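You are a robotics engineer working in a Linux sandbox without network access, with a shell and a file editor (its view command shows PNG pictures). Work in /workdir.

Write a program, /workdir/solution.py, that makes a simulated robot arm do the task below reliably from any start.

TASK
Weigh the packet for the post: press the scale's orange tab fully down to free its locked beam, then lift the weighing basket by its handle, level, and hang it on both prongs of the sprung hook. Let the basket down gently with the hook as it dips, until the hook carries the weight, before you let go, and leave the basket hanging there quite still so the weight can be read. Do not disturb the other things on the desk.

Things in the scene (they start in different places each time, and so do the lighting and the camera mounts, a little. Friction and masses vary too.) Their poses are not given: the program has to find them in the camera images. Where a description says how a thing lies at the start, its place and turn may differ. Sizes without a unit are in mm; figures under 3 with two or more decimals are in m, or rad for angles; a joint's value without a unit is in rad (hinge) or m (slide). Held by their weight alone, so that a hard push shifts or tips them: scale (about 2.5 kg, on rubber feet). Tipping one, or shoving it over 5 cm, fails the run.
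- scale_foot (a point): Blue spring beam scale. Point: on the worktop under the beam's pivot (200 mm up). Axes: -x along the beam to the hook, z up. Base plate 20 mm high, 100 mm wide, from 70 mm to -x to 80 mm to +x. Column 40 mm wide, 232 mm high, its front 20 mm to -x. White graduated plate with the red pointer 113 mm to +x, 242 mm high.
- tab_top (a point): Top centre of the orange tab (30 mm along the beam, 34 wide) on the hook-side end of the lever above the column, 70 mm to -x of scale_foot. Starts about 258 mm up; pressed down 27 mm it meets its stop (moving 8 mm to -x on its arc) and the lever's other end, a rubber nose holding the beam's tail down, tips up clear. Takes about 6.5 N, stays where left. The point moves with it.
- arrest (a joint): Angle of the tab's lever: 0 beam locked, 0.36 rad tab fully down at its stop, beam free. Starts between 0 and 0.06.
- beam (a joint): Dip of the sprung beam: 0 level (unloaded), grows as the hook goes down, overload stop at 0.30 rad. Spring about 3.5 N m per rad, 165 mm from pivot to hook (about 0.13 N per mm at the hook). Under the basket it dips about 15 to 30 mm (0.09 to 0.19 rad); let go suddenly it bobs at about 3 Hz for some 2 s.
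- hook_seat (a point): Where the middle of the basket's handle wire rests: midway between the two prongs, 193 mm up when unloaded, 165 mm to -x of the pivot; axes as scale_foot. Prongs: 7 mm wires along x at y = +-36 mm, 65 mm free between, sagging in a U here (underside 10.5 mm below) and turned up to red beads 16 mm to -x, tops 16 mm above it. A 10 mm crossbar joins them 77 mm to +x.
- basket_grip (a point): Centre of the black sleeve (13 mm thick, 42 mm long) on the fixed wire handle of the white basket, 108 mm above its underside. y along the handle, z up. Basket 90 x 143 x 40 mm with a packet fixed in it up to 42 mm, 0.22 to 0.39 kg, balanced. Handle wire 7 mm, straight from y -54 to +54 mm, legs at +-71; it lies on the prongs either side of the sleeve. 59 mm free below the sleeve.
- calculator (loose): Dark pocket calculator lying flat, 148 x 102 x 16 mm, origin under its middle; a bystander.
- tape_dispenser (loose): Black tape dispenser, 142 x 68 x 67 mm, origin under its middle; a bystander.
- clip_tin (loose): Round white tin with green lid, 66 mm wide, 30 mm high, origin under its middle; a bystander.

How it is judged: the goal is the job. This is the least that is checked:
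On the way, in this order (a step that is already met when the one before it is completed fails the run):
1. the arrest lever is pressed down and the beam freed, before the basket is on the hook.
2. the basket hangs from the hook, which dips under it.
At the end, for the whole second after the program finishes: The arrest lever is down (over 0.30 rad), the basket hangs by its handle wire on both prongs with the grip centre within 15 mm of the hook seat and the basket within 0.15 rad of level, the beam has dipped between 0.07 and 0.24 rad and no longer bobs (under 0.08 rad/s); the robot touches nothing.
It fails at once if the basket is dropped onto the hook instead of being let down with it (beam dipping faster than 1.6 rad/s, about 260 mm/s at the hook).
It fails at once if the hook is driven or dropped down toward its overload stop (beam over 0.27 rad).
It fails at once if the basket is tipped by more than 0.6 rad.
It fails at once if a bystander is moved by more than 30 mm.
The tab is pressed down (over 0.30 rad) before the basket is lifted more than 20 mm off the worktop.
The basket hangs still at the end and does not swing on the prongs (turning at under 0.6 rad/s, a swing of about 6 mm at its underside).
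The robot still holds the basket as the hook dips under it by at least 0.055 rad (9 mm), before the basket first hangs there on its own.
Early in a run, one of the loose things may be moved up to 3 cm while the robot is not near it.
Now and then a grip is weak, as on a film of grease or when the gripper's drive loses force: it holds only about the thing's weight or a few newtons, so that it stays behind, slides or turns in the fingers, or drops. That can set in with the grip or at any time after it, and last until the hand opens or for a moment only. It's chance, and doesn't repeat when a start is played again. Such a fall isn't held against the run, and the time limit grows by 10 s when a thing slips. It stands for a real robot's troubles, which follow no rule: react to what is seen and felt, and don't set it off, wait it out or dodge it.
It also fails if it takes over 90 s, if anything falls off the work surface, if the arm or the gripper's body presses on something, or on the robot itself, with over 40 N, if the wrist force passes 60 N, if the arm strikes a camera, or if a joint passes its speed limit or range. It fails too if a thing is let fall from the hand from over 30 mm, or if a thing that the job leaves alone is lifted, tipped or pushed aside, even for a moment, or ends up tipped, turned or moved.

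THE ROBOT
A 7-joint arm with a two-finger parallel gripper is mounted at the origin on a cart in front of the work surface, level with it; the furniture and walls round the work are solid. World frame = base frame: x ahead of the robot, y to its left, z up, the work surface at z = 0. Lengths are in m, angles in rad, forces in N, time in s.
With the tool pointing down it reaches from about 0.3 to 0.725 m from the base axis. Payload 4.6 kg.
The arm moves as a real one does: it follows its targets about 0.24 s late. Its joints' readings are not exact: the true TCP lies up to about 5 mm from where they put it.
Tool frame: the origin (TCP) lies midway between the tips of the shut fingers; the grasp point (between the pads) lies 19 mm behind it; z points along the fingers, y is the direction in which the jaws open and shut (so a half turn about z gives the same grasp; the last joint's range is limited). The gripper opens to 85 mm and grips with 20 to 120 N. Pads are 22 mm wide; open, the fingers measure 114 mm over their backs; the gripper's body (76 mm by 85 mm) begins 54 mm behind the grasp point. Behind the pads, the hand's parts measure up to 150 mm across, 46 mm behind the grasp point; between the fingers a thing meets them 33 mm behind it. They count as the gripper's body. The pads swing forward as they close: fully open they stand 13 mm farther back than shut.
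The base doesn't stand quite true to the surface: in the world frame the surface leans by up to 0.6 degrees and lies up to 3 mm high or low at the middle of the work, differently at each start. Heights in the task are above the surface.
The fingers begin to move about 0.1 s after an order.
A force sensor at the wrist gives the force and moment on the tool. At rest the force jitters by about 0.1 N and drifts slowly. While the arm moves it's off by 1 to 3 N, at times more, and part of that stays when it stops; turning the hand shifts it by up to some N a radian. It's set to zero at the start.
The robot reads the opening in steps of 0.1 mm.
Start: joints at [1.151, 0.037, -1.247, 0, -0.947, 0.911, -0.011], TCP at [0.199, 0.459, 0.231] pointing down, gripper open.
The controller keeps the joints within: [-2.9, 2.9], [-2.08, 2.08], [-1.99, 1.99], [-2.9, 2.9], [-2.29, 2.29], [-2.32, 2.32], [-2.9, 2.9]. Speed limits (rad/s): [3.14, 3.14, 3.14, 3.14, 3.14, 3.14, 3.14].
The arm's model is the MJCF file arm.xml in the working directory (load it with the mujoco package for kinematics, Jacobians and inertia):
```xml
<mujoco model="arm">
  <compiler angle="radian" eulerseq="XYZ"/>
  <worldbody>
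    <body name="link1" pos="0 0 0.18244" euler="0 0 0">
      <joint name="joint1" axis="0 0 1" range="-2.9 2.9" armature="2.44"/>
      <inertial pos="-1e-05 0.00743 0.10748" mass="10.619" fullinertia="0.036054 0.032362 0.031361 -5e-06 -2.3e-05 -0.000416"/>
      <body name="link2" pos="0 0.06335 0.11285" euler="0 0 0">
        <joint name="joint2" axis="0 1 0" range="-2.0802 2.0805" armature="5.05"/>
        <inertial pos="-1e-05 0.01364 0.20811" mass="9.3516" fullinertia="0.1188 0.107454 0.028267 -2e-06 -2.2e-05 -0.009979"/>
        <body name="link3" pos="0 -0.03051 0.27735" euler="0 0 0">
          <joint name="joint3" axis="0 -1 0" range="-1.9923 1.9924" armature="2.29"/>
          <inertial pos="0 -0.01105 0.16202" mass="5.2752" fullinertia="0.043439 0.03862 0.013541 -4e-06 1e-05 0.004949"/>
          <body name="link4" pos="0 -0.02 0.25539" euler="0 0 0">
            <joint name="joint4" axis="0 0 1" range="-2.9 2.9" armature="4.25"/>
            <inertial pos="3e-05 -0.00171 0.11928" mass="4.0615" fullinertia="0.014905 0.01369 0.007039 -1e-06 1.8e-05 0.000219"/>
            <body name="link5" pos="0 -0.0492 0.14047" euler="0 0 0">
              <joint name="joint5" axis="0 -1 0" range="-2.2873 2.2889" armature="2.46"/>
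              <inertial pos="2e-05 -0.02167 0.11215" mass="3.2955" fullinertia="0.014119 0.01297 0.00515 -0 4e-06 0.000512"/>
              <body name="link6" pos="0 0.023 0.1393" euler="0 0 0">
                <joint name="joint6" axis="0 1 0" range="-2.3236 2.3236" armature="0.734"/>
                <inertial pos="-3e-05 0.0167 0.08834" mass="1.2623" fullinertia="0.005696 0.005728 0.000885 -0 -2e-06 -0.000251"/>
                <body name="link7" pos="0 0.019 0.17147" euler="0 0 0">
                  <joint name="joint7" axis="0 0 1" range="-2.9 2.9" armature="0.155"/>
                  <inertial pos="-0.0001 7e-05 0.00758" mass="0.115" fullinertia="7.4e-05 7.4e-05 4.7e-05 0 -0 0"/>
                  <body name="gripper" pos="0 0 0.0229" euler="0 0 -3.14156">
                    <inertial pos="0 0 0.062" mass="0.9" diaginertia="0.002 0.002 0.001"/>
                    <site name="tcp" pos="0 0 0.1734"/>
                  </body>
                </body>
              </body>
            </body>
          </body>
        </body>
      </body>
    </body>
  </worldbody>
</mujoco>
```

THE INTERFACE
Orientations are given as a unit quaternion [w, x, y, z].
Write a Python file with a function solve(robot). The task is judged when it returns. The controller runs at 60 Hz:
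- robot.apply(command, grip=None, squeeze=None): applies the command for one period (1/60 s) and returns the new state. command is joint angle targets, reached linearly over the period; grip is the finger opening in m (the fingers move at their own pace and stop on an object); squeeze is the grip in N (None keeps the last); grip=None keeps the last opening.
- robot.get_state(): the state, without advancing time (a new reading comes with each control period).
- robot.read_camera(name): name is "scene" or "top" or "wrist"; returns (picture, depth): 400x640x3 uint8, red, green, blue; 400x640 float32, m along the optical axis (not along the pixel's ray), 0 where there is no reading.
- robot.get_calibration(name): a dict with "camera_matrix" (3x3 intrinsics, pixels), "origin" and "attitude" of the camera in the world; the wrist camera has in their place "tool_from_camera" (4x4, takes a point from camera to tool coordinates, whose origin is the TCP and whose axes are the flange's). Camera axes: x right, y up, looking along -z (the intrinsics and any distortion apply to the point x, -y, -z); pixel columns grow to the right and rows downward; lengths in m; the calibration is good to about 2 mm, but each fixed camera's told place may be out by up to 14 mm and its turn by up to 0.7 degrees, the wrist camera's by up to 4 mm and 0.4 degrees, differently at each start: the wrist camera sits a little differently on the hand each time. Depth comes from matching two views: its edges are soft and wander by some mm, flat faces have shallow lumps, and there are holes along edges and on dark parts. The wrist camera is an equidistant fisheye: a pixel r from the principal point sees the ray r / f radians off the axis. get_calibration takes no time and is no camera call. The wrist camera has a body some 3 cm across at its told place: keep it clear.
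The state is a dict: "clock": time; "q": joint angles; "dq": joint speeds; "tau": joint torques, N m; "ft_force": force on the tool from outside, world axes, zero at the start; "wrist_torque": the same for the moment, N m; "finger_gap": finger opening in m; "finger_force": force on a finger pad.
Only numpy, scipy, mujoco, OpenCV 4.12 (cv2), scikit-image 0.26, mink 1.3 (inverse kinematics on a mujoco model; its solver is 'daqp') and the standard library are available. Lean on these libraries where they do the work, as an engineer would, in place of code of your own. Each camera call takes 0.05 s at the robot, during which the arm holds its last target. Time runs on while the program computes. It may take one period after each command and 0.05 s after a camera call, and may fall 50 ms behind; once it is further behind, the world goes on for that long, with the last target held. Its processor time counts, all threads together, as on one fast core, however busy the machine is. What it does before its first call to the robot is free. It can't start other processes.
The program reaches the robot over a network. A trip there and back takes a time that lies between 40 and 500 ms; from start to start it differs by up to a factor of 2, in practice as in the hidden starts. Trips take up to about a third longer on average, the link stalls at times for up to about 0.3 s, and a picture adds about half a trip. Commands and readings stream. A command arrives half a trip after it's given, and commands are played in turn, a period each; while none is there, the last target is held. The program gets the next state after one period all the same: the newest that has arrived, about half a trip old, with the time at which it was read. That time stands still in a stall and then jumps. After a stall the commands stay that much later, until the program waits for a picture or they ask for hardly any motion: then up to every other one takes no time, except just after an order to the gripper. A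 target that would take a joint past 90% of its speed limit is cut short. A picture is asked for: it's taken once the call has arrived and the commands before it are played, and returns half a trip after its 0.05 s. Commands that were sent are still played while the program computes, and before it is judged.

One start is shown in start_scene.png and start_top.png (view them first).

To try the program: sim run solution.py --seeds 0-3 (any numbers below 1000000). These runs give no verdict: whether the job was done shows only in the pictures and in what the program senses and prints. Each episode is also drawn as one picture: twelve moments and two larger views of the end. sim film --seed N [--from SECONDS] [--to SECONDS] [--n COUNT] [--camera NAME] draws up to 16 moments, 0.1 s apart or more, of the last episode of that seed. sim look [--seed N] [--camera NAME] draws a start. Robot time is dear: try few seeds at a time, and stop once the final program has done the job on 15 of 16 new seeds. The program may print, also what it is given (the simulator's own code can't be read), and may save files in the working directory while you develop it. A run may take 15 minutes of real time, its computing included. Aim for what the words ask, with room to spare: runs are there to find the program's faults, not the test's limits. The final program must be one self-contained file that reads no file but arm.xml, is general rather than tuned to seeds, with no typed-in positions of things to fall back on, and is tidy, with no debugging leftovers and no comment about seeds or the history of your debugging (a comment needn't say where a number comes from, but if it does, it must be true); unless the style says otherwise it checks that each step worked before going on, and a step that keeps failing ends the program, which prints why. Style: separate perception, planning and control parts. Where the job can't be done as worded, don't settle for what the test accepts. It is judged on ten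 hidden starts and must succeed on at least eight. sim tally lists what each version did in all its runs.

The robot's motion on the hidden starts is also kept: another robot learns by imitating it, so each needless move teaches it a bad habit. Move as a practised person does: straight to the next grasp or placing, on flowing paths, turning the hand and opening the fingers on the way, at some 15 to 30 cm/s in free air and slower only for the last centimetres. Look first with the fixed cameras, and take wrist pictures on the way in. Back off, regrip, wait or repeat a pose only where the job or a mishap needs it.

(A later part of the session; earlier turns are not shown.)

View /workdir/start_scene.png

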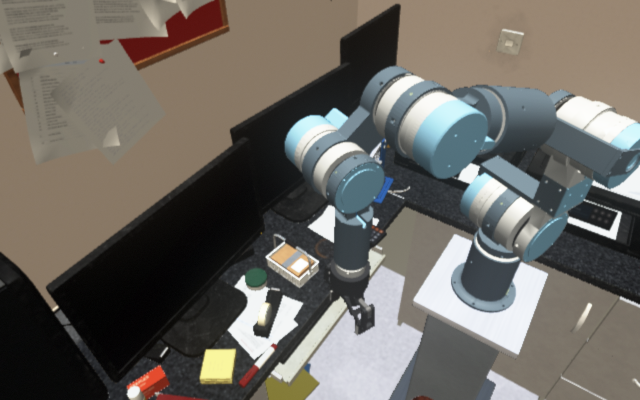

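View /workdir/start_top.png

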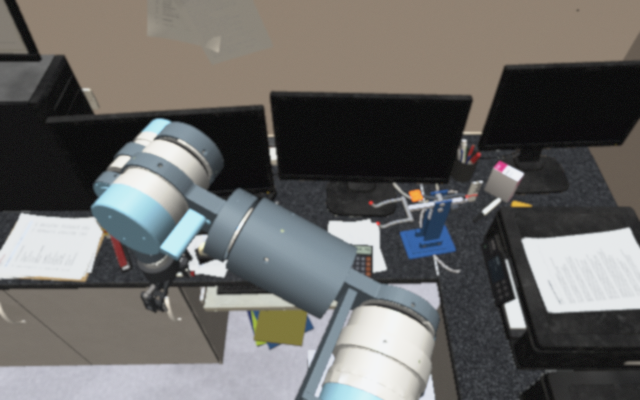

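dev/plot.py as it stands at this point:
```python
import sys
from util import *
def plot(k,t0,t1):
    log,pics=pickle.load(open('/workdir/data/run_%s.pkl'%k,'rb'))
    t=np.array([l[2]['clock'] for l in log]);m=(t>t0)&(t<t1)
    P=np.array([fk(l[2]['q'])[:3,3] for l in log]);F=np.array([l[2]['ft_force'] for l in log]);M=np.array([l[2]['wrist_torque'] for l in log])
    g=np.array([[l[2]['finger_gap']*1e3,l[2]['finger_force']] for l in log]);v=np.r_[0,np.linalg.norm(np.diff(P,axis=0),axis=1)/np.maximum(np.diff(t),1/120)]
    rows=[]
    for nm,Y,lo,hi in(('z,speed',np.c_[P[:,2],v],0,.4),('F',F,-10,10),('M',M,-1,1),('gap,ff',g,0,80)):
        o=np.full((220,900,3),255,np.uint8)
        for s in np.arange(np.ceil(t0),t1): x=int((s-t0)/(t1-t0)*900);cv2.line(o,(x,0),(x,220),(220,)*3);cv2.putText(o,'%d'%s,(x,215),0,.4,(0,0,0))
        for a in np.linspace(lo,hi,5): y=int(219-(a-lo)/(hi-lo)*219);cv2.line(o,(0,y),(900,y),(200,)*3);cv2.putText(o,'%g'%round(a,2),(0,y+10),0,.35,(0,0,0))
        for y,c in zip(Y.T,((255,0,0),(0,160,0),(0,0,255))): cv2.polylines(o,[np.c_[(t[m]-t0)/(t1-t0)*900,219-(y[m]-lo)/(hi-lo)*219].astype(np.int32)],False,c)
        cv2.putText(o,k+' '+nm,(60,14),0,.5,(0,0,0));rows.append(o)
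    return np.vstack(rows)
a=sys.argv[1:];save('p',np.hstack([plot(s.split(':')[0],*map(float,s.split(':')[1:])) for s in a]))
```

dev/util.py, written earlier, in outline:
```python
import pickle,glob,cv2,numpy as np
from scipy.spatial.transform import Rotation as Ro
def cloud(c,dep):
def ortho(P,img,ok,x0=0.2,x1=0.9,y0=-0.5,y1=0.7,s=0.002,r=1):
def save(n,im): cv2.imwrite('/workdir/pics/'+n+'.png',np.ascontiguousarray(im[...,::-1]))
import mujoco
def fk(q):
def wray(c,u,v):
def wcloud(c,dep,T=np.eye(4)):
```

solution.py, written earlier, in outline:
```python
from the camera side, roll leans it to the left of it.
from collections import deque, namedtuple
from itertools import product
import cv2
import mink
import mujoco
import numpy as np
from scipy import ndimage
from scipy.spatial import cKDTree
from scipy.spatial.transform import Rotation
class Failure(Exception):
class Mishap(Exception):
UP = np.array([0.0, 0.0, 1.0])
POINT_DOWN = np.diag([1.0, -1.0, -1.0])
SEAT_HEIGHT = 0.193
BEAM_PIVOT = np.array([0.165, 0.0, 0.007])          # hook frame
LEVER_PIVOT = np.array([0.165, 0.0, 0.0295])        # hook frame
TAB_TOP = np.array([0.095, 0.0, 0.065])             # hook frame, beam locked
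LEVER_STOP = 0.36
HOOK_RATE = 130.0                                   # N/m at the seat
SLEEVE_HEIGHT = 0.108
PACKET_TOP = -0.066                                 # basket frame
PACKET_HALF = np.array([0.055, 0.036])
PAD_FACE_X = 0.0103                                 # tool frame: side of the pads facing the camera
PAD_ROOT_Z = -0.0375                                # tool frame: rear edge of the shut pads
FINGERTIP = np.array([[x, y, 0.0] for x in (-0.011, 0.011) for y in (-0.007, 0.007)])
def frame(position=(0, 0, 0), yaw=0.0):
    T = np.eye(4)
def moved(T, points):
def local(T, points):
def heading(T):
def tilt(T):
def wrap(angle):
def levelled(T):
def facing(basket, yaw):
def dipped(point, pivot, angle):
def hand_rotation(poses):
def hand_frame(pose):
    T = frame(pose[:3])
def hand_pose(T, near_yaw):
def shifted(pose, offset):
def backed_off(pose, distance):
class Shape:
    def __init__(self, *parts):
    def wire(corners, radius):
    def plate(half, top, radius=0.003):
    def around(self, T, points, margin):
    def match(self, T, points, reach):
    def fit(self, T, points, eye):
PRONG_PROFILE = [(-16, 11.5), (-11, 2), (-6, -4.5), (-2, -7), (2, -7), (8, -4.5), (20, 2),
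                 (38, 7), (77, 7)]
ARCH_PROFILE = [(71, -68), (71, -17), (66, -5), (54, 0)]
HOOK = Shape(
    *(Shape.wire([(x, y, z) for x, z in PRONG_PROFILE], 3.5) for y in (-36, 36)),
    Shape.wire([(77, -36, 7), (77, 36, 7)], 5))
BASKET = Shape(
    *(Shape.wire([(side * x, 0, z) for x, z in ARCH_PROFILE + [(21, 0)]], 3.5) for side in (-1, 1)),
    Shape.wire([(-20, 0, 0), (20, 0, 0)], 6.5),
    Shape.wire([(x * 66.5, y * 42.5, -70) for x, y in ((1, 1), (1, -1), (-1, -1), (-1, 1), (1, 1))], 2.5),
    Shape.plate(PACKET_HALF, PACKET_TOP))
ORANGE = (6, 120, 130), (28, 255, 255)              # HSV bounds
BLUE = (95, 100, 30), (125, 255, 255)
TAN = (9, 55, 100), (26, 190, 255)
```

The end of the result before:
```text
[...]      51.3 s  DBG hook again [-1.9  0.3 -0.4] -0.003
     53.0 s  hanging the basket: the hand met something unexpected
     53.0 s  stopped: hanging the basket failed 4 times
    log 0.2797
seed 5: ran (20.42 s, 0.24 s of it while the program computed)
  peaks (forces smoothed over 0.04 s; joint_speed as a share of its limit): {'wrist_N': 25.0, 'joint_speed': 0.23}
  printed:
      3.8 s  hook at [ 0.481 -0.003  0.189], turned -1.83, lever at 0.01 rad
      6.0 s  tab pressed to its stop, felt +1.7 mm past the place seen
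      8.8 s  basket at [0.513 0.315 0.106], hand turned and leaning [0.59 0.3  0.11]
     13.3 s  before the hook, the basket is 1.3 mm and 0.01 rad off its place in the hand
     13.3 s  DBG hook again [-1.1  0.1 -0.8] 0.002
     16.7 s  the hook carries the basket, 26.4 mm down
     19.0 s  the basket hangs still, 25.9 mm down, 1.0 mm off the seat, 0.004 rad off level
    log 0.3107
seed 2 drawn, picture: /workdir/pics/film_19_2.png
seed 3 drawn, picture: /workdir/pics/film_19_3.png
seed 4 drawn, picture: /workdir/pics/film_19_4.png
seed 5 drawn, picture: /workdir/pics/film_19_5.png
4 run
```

```bash
cd /workdir/dev; python plot.py 0.2797:12:23 0.2950:8:23; cd ..; sim film --seed 4 --from 13.6 --to 20 --n 16 --camera wrist
```

View /workdir/pics/p.png

```text
picture: /workdir/pics/part_0_4.png
```

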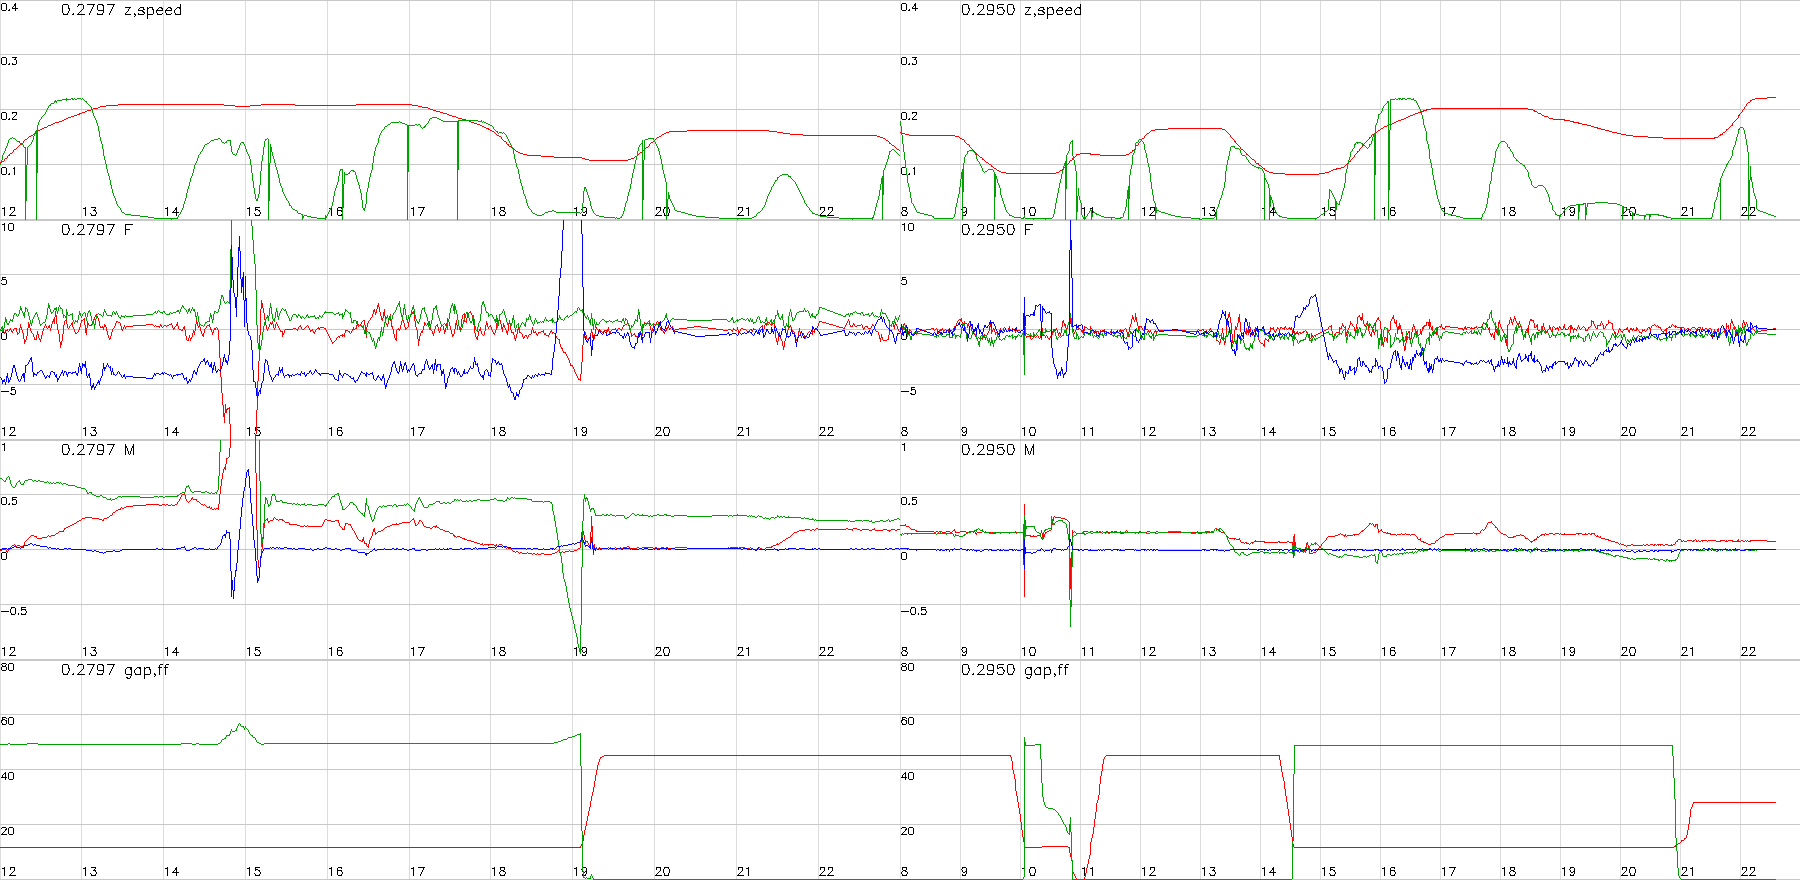

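View /workdir/pics/part_0_4.png

```bash
cd /workdir/dev; cat > t2.py <<'E'
import sys,time;sys.path.insert(0,'..')
from util import *
import solution as S, os
os.chdir('..');np.set_printoptions(precision=4,suppress=True)
log,pics=pickle.load(open('data/run_0.2797.pkl','rb'))
cams={p[0]:S.Camera(p[1]) for p in pics[:3]}
V=lambda j:S.View(cams[pics[j][0]],pics[j][2],pics[j][3],fk(pics[j][5]['q']))
cams['wrist'].mount[:3,3]-=S.wrist_mount_error(cams['wrist'],*pics[2][2:4])
h,a=S.measure_scale(V(2),S.spot_scale(V(0)))
o=[]
for j in (2,4):
    v=V(j);k=v.valid&v.smooth&(abs(v.points[...,1]+.08)<.04)&(v.points[...,0]>.55)&(v.z>0.02);P=v.points[k]
    o.append(scat(P,np.maximum(pics[j][2][k],30),(0,2),(.55,.72,0,.25),4000))
    k=v.valid&v.smooth&(v.z>.06)&(v.z<.25)&(v.points[...,0]>.63)&(abs(v.points[...,1]+.05)<.15);P=v.points[k]
    for z in (.105,.12,.14,.16,.2):
        q=P[abs(P[:,2]-z)<.005];print(j,z,len(q),np.polyfit(q[:,1]+.09,q[:,0],1) if len(q)>5 else '',np.percentile(q[:,0]-.05*(q[:,1]+.09),[2,50]) if len(q)>5 else '')
save('s',np.hstack(o+[np.vstack([pics[2][2],pics[4][2],np.zeros((200,640,3),np.uint8)])]))
t=np.array([l[2]['clock'] for l in log])
for i in np.nonzero((t>14.2)&(t<15))[0][::3]:
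    T=fk(log[i][2]['q']);g=S.moved(T,np.array([0,0,-.02]));print(t[i],S.local(h,g)*1e3,round(S.heading(T),2),log[i][2]['ft_force'].round(1))
E
python t2.py
```

View /workdir/pics/s.png

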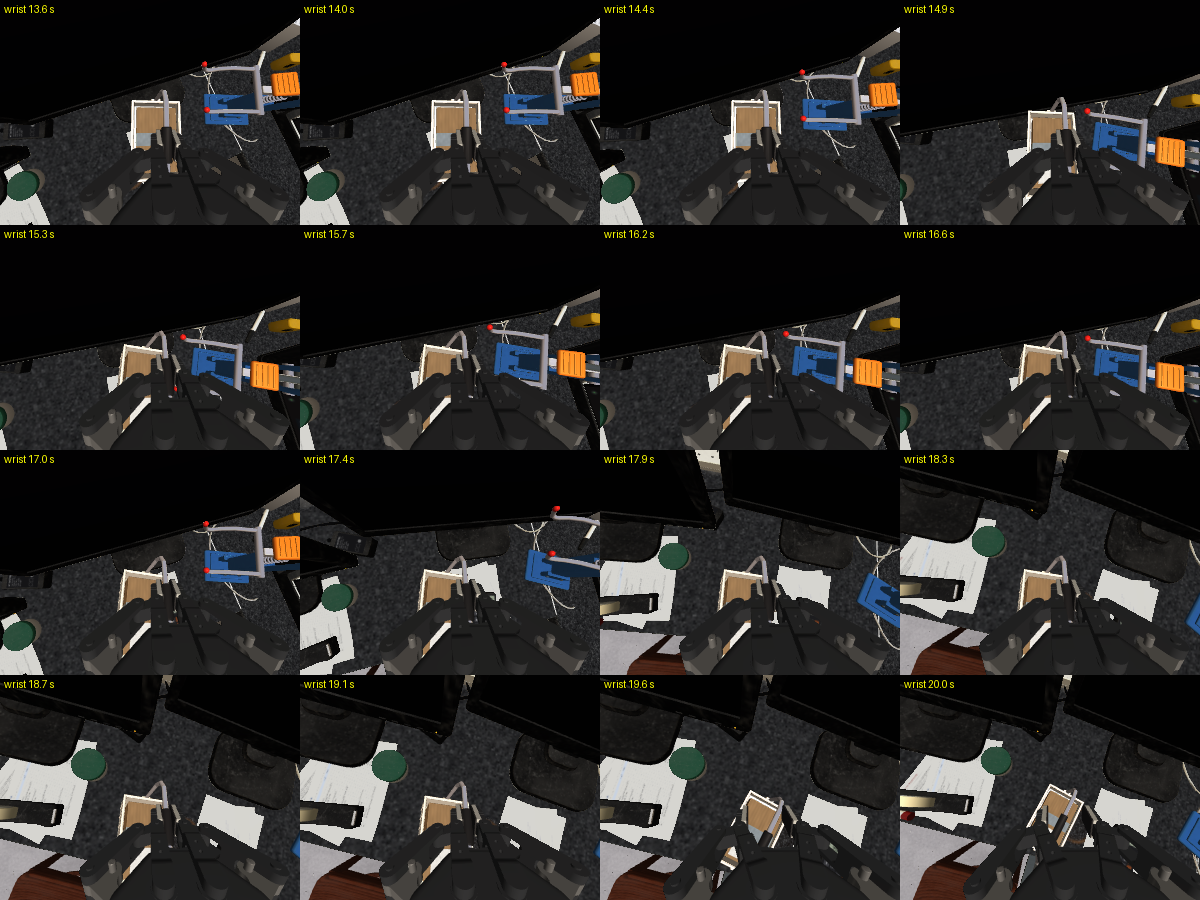

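```text
2 0.105 12 [0.046  0.6419] [0.6406 0.6419]
2 0.12 826 [0.0446 0.6418] [0.6394 0.6416]
2 0.14 883 [0.0415 0.6456] [0.6431 0.6455]
2 0.16 1007 [0.0437 0.6469] [0.645  0.6468]
2 0.2 1384 [0.0432 0.6493] [0.6472 0.6491]
4 0.105 22 [0.041  0.6426] [0.6407 0.6419]
4 0.12 1865 [0.0423 0.6432] [0.6409 0.6425]
4 0.14 1573 [0.0434 0.647 ] [0.645  0.6466]
4 0.16 2036 [0.0424 0.6483] [0.6462 0.6478]
4 0.2 3054 [0.0428 0.651 ] [0.649  0.6504]
14.2333 [-84.3861 -79.4722  34.0538] -0.34 [-0.1  2.2 -4. ]
14.2917 [-82.8268 -77.6545  34.1718] -0.34 [-1.   1.5 -4.9]
14.3333 [-81.6331 -75.1994  34.242 ] -0.33 [-1.   1.6 -4.8]
14.3833 [-79.8233 -71.2367  34.2217] -0.32 [-0.5  1.8 -3.7]
14.425 [-77.836  -67.1837  34.1376] -0.31 [ 0.2  0.9 -3.3]
14.4917 [-74.0648 -59.6721  34.003 ] -0.29 [-0.6  0.3 -2.9]
14.5333 [-71.4566 -54.5979  33.9477] -0.28 [ 0.4  0.7 -2.9]
14.5833 [-68.1697 -48.3012  33.8983] -0.27 [-0.   1.3 -3.1]
14.6333 [-64.7917 -41.8653  33.8663] -0.26 [ 0.   1.6 -3.6]
14.6917 [-60.7576 -34.3344  33.802 ] -0.24 [-3.5  2.5 -3.8]
14.7417 [-57.0246 -28.3266  33.4248] -0.22 [-8.4  2.5 -2.3]
14.7833 [-54.0133 -23.2528  33.0869] -0.21 [-7.2  2.6 -3.2]
14.8333 [-50.3291 -17.4632  32.5601] -0.2 [-44.9  15.4   7.7]
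14.875 [-46.8682 -14.1155  31.2442] -0.19 [-41.2  15.8   2.8]
14.9333 [-43.116   -7.8214  30.3474] -0.17 [-38.6  17.2   8.5]
14.9917 [-40.1554  -0.3     30.9656] -0.16 [-24.9  14.    0.3]
```

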